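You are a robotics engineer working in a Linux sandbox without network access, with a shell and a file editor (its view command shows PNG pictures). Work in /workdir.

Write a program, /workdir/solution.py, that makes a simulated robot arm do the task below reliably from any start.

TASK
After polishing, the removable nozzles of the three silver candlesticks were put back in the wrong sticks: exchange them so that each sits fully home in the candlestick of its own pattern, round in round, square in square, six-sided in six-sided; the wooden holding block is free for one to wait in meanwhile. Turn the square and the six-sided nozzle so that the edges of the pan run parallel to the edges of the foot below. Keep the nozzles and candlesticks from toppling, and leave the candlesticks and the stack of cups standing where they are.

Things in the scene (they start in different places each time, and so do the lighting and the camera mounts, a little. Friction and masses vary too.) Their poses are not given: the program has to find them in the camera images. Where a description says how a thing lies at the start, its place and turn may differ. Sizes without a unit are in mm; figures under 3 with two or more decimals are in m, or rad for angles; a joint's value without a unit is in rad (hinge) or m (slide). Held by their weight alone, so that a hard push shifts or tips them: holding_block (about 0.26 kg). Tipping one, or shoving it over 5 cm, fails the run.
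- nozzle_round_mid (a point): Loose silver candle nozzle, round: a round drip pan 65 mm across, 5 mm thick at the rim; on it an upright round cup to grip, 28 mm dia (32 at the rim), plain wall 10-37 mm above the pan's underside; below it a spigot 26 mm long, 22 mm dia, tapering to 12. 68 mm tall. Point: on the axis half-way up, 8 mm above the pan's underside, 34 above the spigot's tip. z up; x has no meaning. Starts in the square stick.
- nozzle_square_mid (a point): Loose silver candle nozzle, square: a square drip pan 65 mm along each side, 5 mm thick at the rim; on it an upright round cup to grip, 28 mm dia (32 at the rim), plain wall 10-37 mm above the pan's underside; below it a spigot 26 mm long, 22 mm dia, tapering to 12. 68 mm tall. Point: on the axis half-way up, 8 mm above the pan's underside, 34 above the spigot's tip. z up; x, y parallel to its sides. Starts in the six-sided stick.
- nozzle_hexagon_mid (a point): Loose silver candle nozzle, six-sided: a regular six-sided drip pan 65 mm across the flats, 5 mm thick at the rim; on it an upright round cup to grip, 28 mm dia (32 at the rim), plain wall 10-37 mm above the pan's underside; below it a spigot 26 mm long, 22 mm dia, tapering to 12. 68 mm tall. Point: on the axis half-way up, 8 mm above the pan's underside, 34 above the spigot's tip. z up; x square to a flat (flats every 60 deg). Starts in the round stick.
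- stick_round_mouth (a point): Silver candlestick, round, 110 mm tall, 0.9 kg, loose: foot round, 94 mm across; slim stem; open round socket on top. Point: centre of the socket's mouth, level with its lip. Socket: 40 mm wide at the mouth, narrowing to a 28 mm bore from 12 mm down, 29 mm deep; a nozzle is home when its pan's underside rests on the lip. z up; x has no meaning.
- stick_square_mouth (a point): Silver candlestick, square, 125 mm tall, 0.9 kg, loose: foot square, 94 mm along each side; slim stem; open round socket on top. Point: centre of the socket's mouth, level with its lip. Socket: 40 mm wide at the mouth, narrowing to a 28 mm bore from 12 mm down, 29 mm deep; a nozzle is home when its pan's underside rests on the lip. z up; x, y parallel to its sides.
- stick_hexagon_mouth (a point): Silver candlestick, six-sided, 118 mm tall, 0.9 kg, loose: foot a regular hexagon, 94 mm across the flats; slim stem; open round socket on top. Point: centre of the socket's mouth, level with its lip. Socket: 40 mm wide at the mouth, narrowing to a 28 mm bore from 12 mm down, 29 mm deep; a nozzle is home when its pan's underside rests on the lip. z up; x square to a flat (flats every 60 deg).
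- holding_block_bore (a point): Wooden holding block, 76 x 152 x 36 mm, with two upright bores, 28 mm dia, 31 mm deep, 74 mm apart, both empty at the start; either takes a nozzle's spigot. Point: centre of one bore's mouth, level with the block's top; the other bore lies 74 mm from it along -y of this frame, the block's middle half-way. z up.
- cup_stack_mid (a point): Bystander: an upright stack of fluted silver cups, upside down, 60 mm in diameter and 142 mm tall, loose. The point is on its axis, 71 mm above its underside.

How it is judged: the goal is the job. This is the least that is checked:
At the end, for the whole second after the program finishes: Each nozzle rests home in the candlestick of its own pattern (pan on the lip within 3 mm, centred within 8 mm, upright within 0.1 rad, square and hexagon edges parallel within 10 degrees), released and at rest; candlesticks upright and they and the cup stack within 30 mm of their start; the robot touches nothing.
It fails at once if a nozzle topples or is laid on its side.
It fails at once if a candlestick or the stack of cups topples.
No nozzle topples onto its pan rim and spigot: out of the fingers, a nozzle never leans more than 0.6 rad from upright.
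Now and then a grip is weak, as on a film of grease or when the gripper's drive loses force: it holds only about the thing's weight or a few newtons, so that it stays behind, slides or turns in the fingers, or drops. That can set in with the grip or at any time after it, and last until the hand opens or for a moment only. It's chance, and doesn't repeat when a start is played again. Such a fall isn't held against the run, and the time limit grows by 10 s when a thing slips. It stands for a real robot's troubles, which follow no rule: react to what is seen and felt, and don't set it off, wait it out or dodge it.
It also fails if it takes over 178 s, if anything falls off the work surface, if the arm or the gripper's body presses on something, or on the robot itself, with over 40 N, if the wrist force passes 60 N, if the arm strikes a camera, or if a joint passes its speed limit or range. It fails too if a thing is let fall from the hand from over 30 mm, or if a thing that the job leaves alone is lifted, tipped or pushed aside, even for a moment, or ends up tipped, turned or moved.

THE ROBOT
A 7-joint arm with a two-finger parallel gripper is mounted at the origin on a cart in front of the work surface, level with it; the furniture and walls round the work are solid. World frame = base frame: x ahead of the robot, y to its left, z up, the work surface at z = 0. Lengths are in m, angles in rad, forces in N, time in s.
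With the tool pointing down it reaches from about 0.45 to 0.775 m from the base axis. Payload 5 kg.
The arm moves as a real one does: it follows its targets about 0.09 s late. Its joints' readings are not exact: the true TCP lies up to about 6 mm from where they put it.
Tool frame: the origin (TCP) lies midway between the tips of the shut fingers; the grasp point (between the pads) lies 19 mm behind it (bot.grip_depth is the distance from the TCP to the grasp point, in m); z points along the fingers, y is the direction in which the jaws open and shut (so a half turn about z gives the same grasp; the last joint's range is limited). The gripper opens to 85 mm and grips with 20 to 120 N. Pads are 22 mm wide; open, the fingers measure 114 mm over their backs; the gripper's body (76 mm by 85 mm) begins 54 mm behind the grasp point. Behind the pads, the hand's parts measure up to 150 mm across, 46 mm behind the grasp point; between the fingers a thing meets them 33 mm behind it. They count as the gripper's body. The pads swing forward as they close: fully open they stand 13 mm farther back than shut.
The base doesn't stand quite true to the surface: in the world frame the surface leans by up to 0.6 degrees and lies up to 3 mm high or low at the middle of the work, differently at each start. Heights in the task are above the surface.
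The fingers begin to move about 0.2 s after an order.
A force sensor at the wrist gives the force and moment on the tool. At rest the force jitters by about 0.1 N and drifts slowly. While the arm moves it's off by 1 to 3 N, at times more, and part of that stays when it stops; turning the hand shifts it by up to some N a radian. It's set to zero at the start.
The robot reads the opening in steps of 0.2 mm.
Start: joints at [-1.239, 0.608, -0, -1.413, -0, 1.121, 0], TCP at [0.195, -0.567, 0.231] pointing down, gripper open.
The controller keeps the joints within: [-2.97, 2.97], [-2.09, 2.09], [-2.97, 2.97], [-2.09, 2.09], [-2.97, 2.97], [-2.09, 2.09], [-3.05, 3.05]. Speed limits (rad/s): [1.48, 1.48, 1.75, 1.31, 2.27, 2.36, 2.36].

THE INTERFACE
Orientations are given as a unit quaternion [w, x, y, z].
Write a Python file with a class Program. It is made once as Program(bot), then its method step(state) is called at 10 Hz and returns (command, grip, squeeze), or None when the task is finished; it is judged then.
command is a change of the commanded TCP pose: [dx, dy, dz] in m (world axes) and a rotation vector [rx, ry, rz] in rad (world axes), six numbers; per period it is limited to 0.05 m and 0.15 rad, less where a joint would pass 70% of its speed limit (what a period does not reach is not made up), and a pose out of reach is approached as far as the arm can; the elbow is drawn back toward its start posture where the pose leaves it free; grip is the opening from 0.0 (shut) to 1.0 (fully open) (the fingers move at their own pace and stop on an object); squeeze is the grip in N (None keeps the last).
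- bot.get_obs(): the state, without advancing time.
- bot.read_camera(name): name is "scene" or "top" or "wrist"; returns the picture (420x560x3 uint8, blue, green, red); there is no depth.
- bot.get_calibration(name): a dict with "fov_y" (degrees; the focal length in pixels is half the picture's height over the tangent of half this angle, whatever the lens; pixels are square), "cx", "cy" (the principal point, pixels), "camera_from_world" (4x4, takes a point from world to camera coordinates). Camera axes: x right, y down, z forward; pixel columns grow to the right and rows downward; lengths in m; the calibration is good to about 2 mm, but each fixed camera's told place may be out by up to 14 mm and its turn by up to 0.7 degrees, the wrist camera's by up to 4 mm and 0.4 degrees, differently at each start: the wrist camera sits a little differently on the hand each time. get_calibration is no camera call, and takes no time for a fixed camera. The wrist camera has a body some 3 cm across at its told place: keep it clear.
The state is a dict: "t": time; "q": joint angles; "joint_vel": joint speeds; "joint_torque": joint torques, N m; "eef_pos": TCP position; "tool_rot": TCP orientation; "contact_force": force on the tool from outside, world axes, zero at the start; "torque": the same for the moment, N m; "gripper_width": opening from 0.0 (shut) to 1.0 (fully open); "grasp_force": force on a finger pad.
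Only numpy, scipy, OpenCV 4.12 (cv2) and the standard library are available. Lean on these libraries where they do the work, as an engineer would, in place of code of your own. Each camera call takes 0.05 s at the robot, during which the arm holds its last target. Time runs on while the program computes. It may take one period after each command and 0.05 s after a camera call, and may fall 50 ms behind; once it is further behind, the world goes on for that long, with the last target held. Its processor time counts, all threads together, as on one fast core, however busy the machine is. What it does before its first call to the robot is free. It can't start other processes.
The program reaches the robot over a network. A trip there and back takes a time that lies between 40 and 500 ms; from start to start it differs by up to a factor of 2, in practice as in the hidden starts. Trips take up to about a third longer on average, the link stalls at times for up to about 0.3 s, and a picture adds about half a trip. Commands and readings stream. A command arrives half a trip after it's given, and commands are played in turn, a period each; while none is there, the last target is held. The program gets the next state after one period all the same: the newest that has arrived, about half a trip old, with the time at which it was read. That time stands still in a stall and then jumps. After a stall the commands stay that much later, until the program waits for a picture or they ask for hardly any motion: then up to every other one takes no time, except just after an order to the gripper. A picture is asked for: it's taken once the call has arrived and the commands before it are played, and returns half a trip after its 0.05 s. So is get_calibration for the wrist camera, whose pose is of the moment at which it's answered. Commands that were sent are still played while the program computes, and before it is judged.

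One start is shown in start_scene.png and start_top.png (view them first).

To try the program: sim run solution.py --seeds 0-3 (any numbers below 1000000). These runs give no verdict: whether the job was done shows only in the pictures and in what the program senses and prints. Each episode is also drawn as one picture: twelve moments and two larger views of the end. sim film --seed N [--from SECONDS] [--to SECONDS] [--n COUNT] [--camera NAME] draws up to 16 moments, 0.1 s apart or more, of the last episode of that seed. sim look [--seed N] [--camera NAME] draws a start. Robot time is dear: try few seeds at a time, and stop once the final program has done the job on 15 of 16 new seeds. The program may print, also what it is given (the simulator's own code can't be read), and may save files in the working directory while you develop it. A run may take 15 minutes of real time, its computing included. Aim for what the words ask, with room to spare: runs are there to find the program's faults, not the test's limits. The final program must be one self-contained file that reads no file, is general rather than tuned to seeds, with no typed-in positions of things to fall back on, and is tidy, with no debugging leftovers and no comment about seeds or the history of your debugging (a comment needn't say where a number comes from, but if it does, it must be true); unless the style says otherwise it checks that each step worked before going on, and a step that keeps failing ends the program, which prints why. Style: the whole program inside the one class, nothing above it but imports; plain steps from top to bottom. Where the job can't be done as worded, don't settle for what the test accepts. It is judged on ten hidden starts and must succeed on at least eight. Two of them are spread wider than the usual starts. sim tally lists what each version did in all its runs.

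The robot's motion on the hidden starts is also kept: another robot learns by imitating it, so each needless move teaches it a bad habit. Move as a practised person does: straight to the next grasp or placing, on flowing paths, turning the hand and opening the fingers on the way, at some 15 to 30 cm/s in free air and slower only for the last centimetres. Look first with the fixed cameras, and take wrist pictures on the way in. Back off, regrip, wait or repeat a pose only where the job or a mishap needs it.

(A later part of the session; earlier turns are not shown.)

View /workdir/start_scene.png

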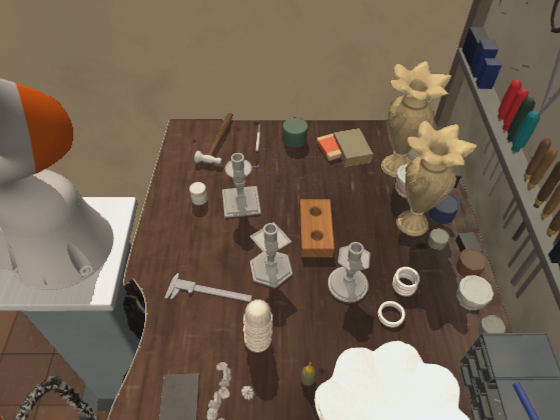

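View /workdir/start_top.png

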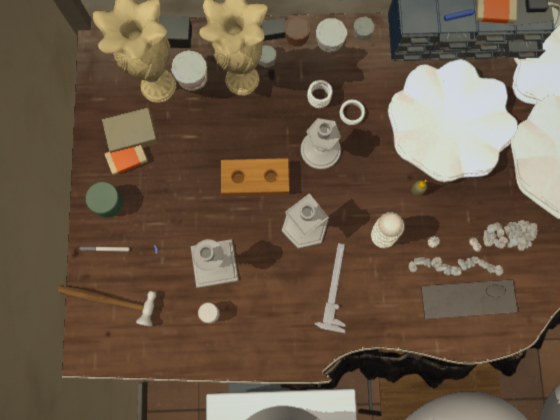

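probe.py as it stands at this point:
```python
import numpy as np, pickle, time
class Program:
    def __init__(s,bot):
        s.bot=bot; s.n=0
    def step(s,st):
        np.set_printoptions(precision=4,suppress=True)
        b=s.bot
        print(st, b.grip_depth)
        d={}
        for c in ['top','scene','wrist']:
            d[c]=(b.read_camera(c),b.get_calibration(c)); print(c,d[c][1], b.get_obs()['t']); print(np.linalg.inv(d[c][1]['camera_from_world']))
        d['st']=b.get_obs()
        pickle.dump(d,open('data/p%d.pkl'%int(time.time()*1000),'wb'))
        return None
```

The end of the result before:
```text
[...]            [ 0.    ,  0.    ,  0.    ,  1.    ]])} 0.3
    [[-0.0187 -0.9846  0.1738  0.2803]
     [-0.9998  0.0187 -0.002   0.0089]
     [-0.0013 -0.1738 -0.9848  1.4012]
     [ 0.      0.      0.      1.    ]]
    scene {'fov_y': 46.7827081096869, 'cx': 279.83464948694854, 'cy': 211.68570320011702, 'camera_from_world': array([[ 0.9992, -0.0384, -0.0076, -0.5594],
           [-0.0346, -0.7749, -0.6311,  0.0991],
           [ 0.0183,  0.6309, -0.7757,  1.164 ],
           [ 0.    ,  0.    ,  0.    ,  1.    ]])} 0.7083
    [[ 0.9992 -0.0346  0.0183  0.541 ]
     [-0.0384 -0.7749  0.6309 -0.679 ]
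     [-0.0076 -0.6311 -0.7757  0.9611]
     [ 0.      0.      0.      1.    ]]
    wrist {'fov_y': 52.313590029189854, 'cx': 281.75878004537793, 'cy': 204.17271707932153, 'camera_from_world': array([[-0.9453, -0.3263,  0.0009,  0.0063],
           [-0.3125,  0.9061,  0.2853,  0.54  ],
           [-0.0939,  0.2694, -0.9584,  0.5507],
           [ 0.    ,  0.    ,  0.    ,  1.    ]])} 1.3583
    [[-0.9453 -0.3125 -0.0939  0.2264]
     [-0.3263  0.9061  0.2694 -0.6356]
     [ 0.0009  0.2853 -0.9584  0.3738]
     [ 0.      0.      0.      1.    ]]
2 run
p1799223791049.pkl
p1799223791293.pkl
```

```bash
cd /workdir; mv data/p*049.pkl data/s0.pkl; mv data/p*293.pkl data/s1.pkl; cat > t.py <<'E'
import pickle,numpy as np,cv2
from scipy.spatial.transform import Rotation as R
np.set_printoptions(precision=4,suppress=True)
d=pickle.load(open('data/s0.pkl','rb'))
def ray(c,u,v):
    k=d[c][1];f=210/np.tan(np.radians(k['fov_y']/2));T=np.linalg.inv(k['camera_from_world'])
    return T[:3,3],T[:3,:3]@np.array([(u-k['cx'])/f,(v-k['cy'])/f,1])
def bp(c,u,v,z):
    o,r=ray(c,u,v);return o+r*(z-o[2])/r[2]
def tri(a,b):
    o1,r1=ray('top',*a);o2,r2=ray('scene',*b)
    t=np.linalg.lstsq(np.c_[r1,-r2],o2-o1,rcond=None)[0];return o1+t[0]*r1,o2+t[1]*r2
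print('sq',tri((202,241),(253,135)));print('rd',tri((290,198),(297,195)));print('hx',tri((350,146),(350,236)))
print('block',bp('top',180,195,.036),'cups',tri((394,218),(281,290)))
print('vase',tri((152,22),(423,65)),tri((256,20),(447,125)))
print('vase edge',bp('top',256,55,.33),bp('top',152,55,.33),'bowl',bp('top',410,130,.08),bp('top',470,190,.08))
st=d['st'];q=st['tool_rot'];T=np.eye(4);T[:3,:3]=R.from_quat(q,scalar_first=True).as_matrix();T[:3,3]=st['eef_pos']
print(np.linalg.inv(d['wrist'][1]['camera_from_world']@T))
a=cv2.resize(d['top'][0][110:300,130:420],None,fx=4,fy=4,interpolation=cv2.INTER_CUBIC)
b=cv2.resize(d['scene'][0][110:340,130:420],None,fx=4,fy=4,interpolation=cv2.INTER_CUBIC)
cv2.imwrite('m1.png',np.vstack([a,b]))
E
python3 t.py
```

View /workdir/m1.png

```text
sq (array([0.4637, 0.1704, 0.1988]), array([0.4586, 0.1692, 0.1979]))
rd (array([ 0.5534, -0.0013,  0.1702]), array([ 0.5537, -0.0013,  0.1703]))
hx (array([ 0.6577, -0.1242,  0.1805]), array([ 0.6536, -0.1248,  0.1793]))
block [0.5926 0.243  0.036 ] cups (array([ 0.5168, -0.2144,  0.1346]), array([ 0.5109, -0.2159,  0.1338]))
vase (array([0.8636, 0.2557, 0.3166]), array([0.8569, 0.2557, 0.313 ])) (array([0.8724, 0.0603, 0.3032]), array([0.8662, 0.0603, 0.2998]))
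vase edge [0.788  0.0591 0.33  ] [0.7904 0.2506 0.33  ] bowl [ 0.7237 -0.2682  0.08  ] [ 0.5866 -0.3906  0.08  ]
[[ 0.0006 -0.9584 -0.2853  0.0747]
 [ 1.      0.0003  0.001  -0.0071]
 [-0.0009 -0.2853  0.9584 -0.1425]
 [ 0.      0.      0.      1.    ]]
```

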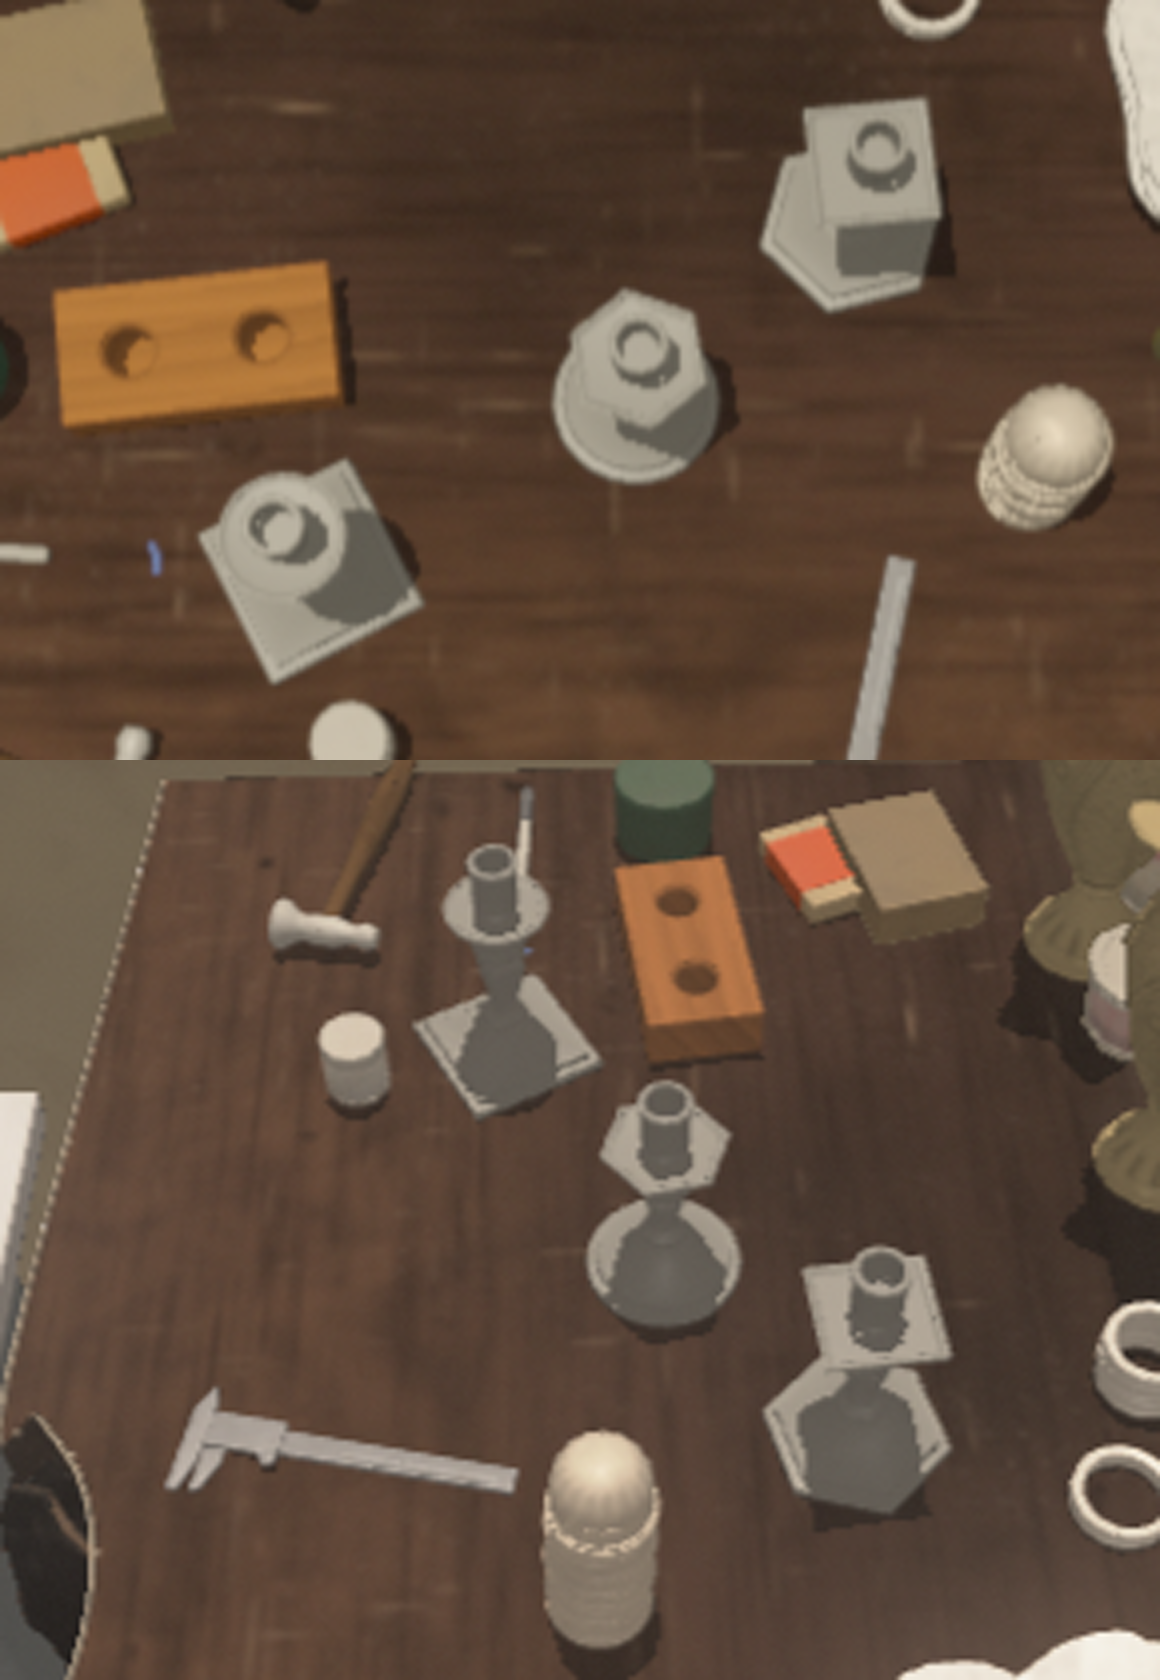

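```bash
cd /workdir; cat > probe.py <<'E'
import numpy as np, pickle, time
from scipy.spatial.transform import Rotation as R
class Program:
    def __init__(s,bot):
        s.bot=bot; s.g=s.run(); s.log=[]; s.pics=[]; s.grip=1.0
    def step(s,st):
        s.st=st; s.log.append((st,getattr(s,'p',None),getattr(s,'h',None)))
        r=next(s.g,None)
        if r is None: pickle.dump((s.log,s.pics),open('data/probe1.pkl','wb'))
        return r
    def move(s,p,h,v=.2):
        p=np.array(p,float);p0=s.p.copy();h0=s.h;h=np.radians(h)
        n=int(max(np.linalg.norm(p-p0)/v*1.5,abs(h-h0)*1.5,.4)*10)+1
        for i in range(1,n+1):
            u=i/n;u=u*u*(3-2*u);pn=p0+(p-p0)*u;hn=h0+(h-h0)*u
            c=np.r_[pn-s.p,0,0,hn-s.h];s.p=pn;s.h=hn
            yield c,s.grip,30
    def pic(s,tag):
        t0=s.bot.get_obs()['t']
        im=s.bot.read_camera('wrist');o=s.bot.get_obs();k=s.bot.get_calibration('wrist');o2=s.bot.get_obs()
        s.pics.append((tag,im,o,k,o2,s.p.copy(),s.h))
        print(tag,round(t0,2),round(o['t'],2),round(o2['t'],2),(o['eef_pos']-s.p)*1e3,(o2['eef_pos']-s.p)*1e3,o2['q'],o2['contact_force'])
    def run(s):
        np.set_printoptions(precision=2,suppress=True)
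        s.p=s.st['eef_pos'].copy();M=R.from_quat(s.st['tool_rot'],scalar_first=True).as_matrix();s.h=np.arctan2(M[1,0],M[0,0])
        s.grip=.7
        for nm,(x,y) in dict(hx=(.662,-.127),rd=(.555,0),sq=(.465,.173),bl=(.593,.243)).items():
            for z,h in ((.27,-100),(.21,-100),(.21,-140) if nm!='rd' else (.21,-20)):
                yield from s.move((x,y,z),h); s.pic(nm)
            if nm=='rd':
                for dx,dy in((.07,0),(-.07,0),(0,.07),(0,-.06)):
                    yield from s.move((x+dx,y+dy,.22),-90); s.pic(nm)
        for g in (1,.4,0):
            s.grip=g
            yield from s.move(s.p,-140)
            yield from s.move(s.p,-140)
            s.pic('g')
E
sim run probe.py --seeds 0; python3 -c "
import pickle,cv2,numpy as np
l,p=pickle.load(open('data/probe1.pkl','rb'))
im=[x[1] for x in p];im+=[im[0]*0]*(20-len(im))
cv2.imwrite('m1.png',np.vstack([np.hstack(im[i:i+4]) for i in range(0,20,4)]))"
```

View /workdir/m1.png

```text
seed 0: ran (35.58 s)
  peaks (forces smoothed over 0.04 s; joint_speed as a share of its limit): {'wrist_N': 1.9, 'joint_speed': 0.53}
  printed:
    hx 4.82 5.13 5.31 [-0.02 -0.   -0.02] [-0.  0. -0.] [-0.2   0.75  0.01 -1.07 -0.01  1.32  1.56] [ 0.01 -0.28 -0.24]
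    hx 5.81 6.12 6.3 [-0.12  0.01  0.07] [-0.01  0.   -0.01] [-0.2   0.8   0.01 -1.14 -0.01  1.2   1.56] [ 0.26  0.07 -0.3 ]
    hx 7.4 7.72 7.89 [-0.   -0.01 -0.  ] [-0.  0. -0.] [-0.13  0.8  -0.11 -1.14  0.09  1.21  2.2 ] [ 0.98 -0.36 -0.17]
    rd 9.29 9.6 9.78 [ 0.09 -0.03  0.01] [0. 0. 0.] [-0.05  0.47  0.07 -1.52 -0.03  1.15  1.77] [ 0.17 -0.48 -0.21]
    rd 10.28 10.6 10.77 [-0.12  0.    0.11] [-0.01  0.02 -0.01] [-0.04  0.54  0.05 -1.59 -0.03  1.01  1.77] [0.23 0.02 0.37]
    rd 12.87 13.18 13.35 [-0.    0.01  0.  ] [ 0.   -0.01 -0.  ] [-0.17  0.55  0.24 -1.59 -0.15  1.02  0.46] [-0.83 -0.17  0.21]
    rd 15.25 15.57 15.74 [-0.02 -0.01 -0.02] [-0. -0. -0.] [ 0.05  0.68 -0.08 -1.33  0.05  1.14  1.54] [ 0.1  -0.15 -0.23]
    rd 16.84 17.16 17.33 [ 0.12 -0.    0.05] [0. 0. 0.] [ 0.04  0.39 -0.06 -1.8   0.03  0.96  1.55] [ 0.18  0.1  -0.21]
    rd 18.13 18.45 18.62 [-0.11 -0.03 -0.05] [-0.01  0.   -0.01] [ 0.14  0.54 -0.02 -1.57  0.01  1.04  1.69] [ 0.1  -0.19 -0.17]
    rd 19.62 19.94 20.12 [-0.01  0.03 -0.01] [-0. -0. -0.] [-0.08  0.53 -0.04 -1.57  0.02  1.04  1.44] [-0.12  0.32  0.21]
    sq 22.12 22.43 22.6 [ 0.02 -0.03 -0.01] [-0.  0. -0.] [ 0.34  0.34  0.02 -1.71 -0.01  1.09  2.11] [ 0.4   0.25 -0.06]
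    sq 23.1 23.41 23.58 [-0.13 -0.04  0.18] [-0.01 -0.   -0.01] [ 0.34  0.42  0.02 -1.77 -0.01  0.95  2.11] [ 0.42  0.11 -0.16]
    sq 24.68 25.0 25.18 [-0. -0. -0.] [-0.  0. -0.] [ 0.44  0.42 -0.11 -1.77  0.05  0.95  2.76] [ 0.58 -0.74 -0.12]
    bl 26.38 26.69 26.87 [-0.08 -0.03 -0.09] [-0.01  0.   -0.01] [ 0.36  0.67  0.06 -1.21 -0.04  1.26  2.16] [-0.03 -0.38 -0.39]
    bl 27.37 27.87 28.04 [-0.12 -0.04  0.08] [-0.01  0.01 -0.01] [ 0.36  0.72  0.04 -1.28 -0.03  1.14  2.15] [0.08 0.07 0.19]
    bl 29.14 29.46 29.63 [-0.  0. -0.] [-0.  0. -0.] [ 0.45  0.72 -0.1  -1.28  0.07  1.14  2.79] [ 0.44 -0.66 -0.17]
    g 30.63 31.06 31.23 [ 0.01 -0.02 -0.  ] [-0.  0. -0.] [ 0.43  0.72 -0.07 -1.28  0.05  1.14  2.8 ] [ 0.94 -0.22  0.03]
    g 32.23 32.54 32.72 [ 0.01 -0.02 -0.  ] [-0.  0. -0.] [ 0.42  0.72 -0.06 -1.28  0.04  1.14  2.81] [ 0.51 -0.65 -0.05]
    g 33.72 34.02 34.2 [ 0.01 -0.03 -0.  ] [-0.  0. -0.] [ 0.42  0.72 -0.04 -1.28  0.03  1.14  2.81] [ 0.69 -0.48  0.17]
seed 0 drawn, picture: /workdir/pics/film_3_0.png
1 run
```

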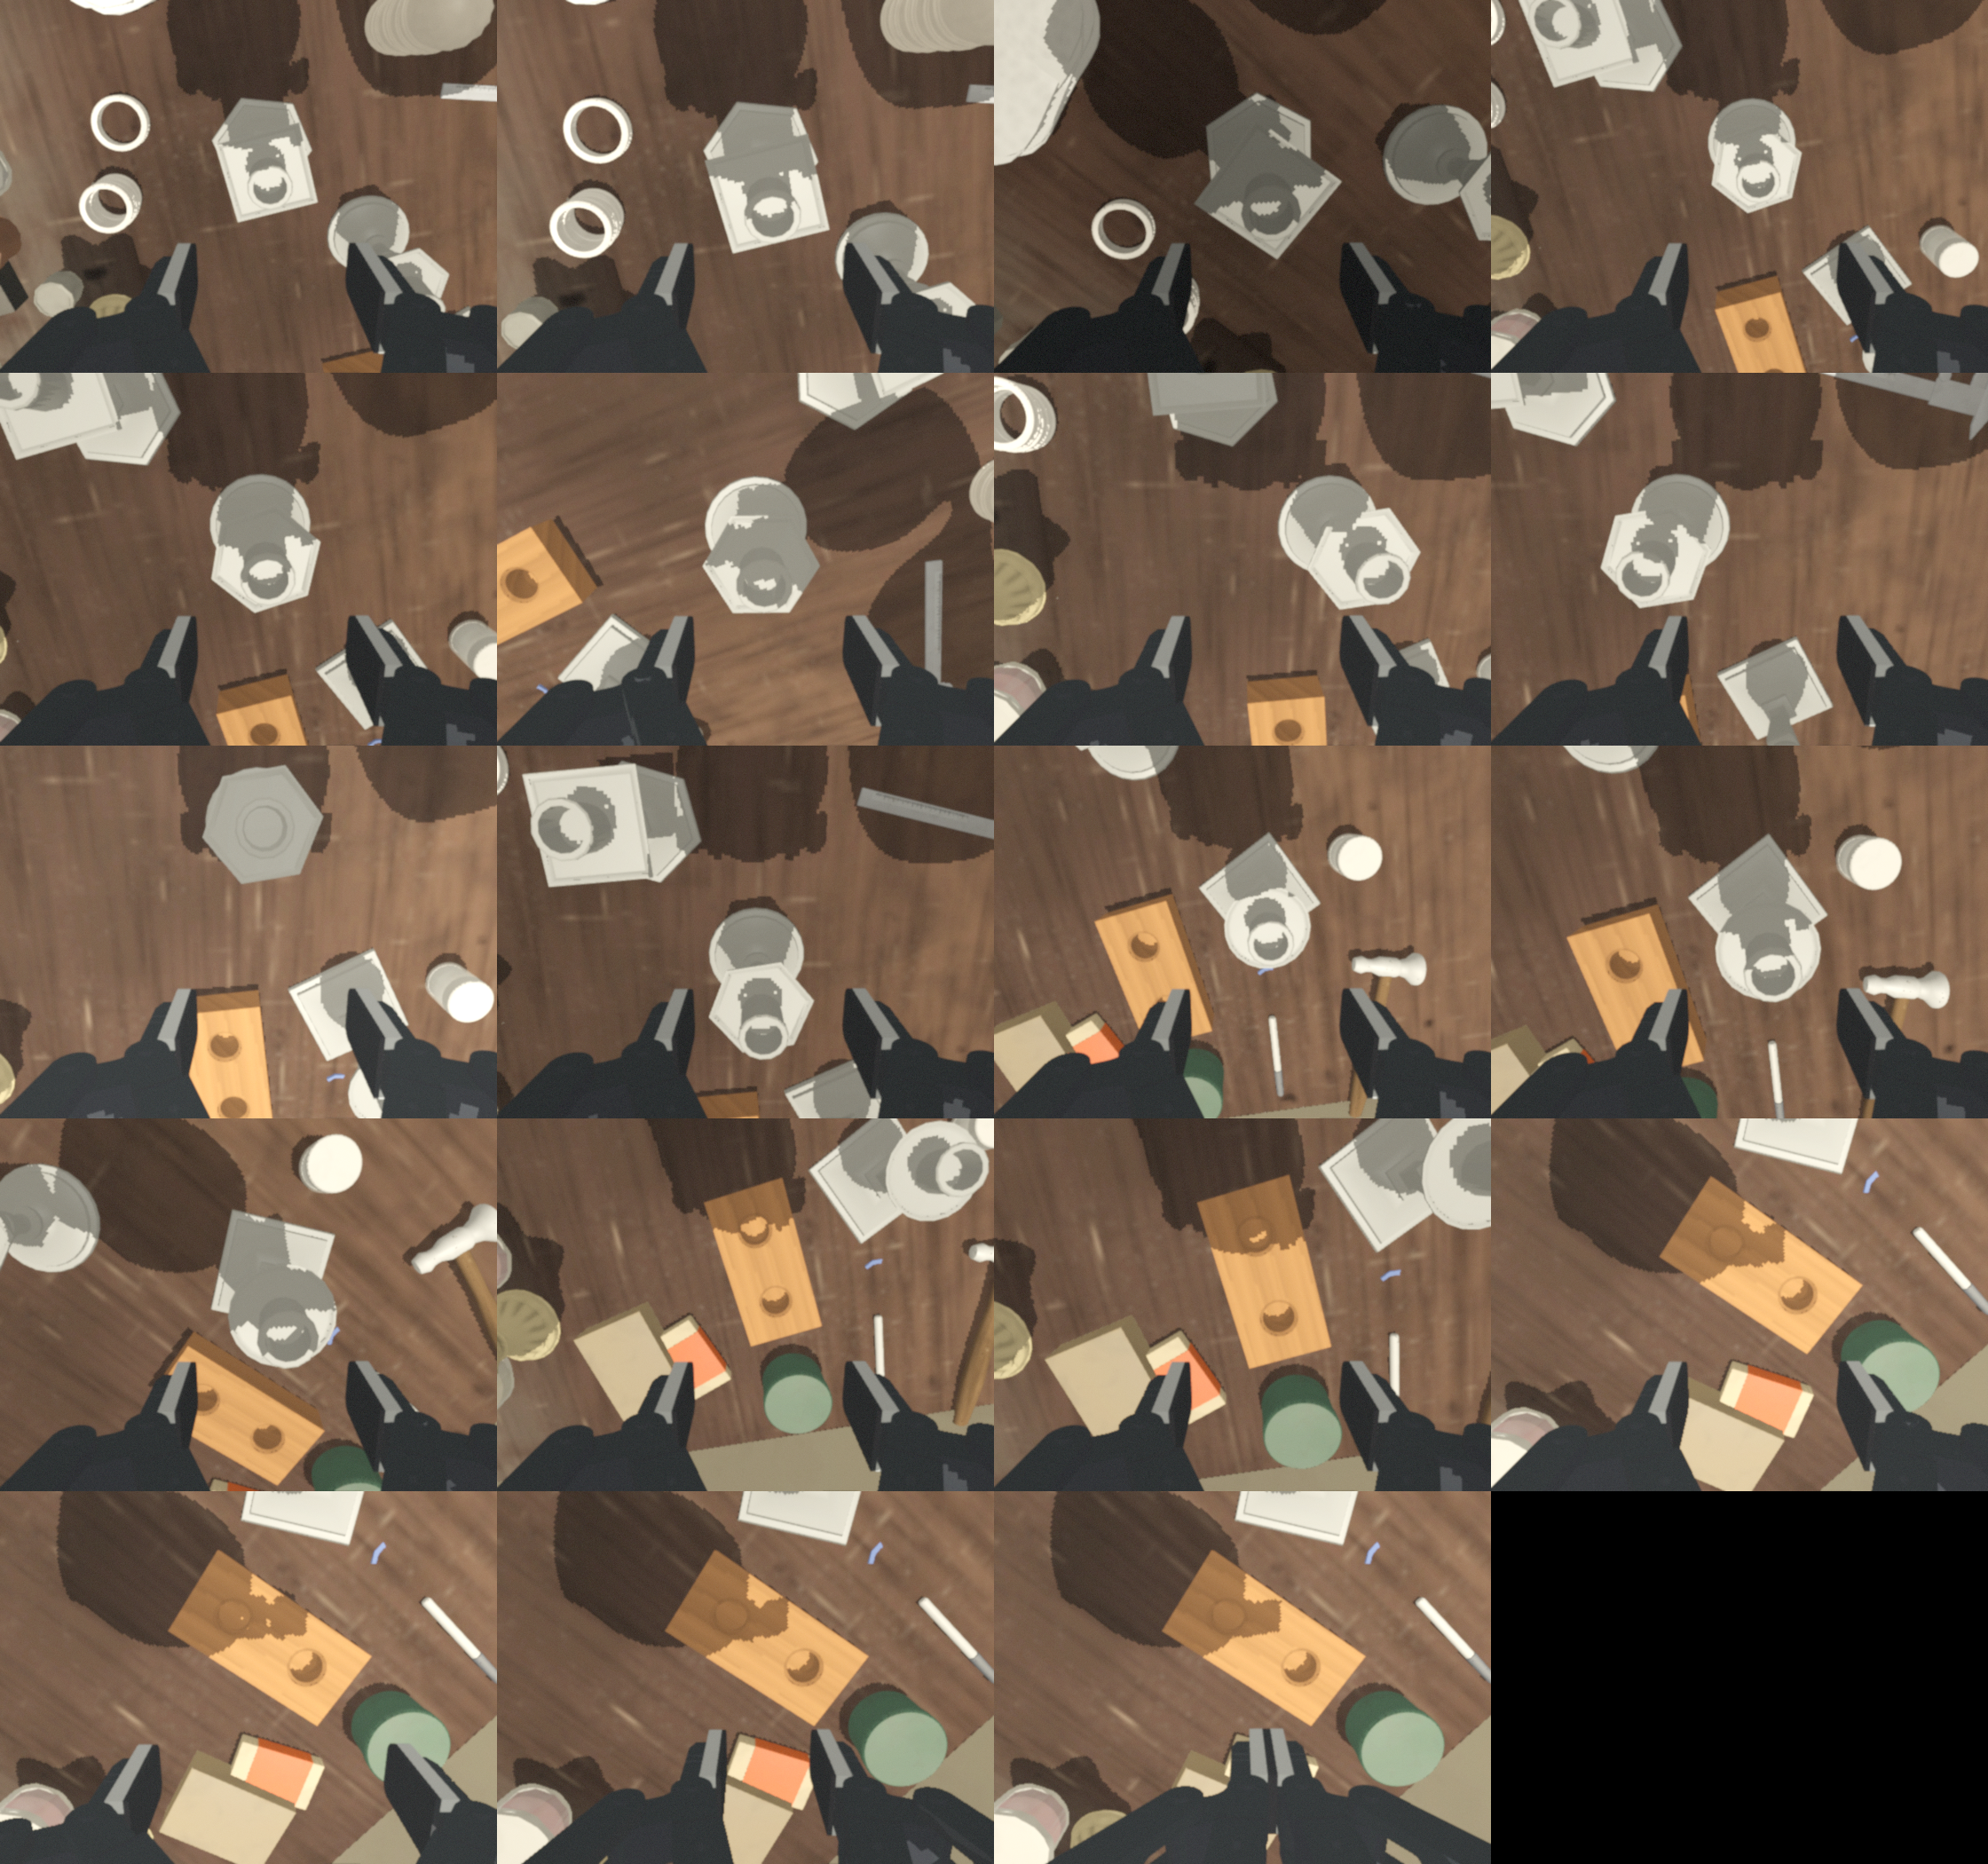

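```bash
cd /workdir; python3 -c "
import pickle,cv2,numpy as np
l,p=pickle.load(open('data/probe1.pkl','rb'))
z=lambda i,x,y:cv2.resize(p[i][1][y:y+210,x:x+210],None,fx=3,fy=3,interpolation=cv2.INTER_CUBIC)
a=[z(1,200,90),z(9,0,0),z(9,200,160),z(11,200,90),z(7,310,210),z(8,310,210),z(18,200,210),z(2,200,90),z(4,200,90)]
cv2.imwrite('m1.png',np.vstack([np.hstack(a[i:i+3]) for i in (0,3,6)]))
def ch(im):
    f=cv2.GaussianBlur(im.astype('f4'),(0,0),.7)+3
    return np.clip((f[...,2]-f[...,1])/(f[...,2]+f[...,1])*1000+60,0,255).astype('u1'),np.clip((f[...,2]-f[...,0])/(f[...,2]+f[...,0])*500+60,0,255).astype('u1')
d=pickle.load(open('data/s0.pkl','rb'))
ims=[p[1][1],p[2][1],p[12][1],d['top'][0],d['scene'][0],cv2.imread('pics/look_7.png')]
cv2.imwrite('m2.png',np.hstack([np.vstack([np.hstack(ch(i)) for i in ims[k:k+3]]) for k in (0,3)]))
"
```

View /workdir/m1.png

View /workdir/m2.png

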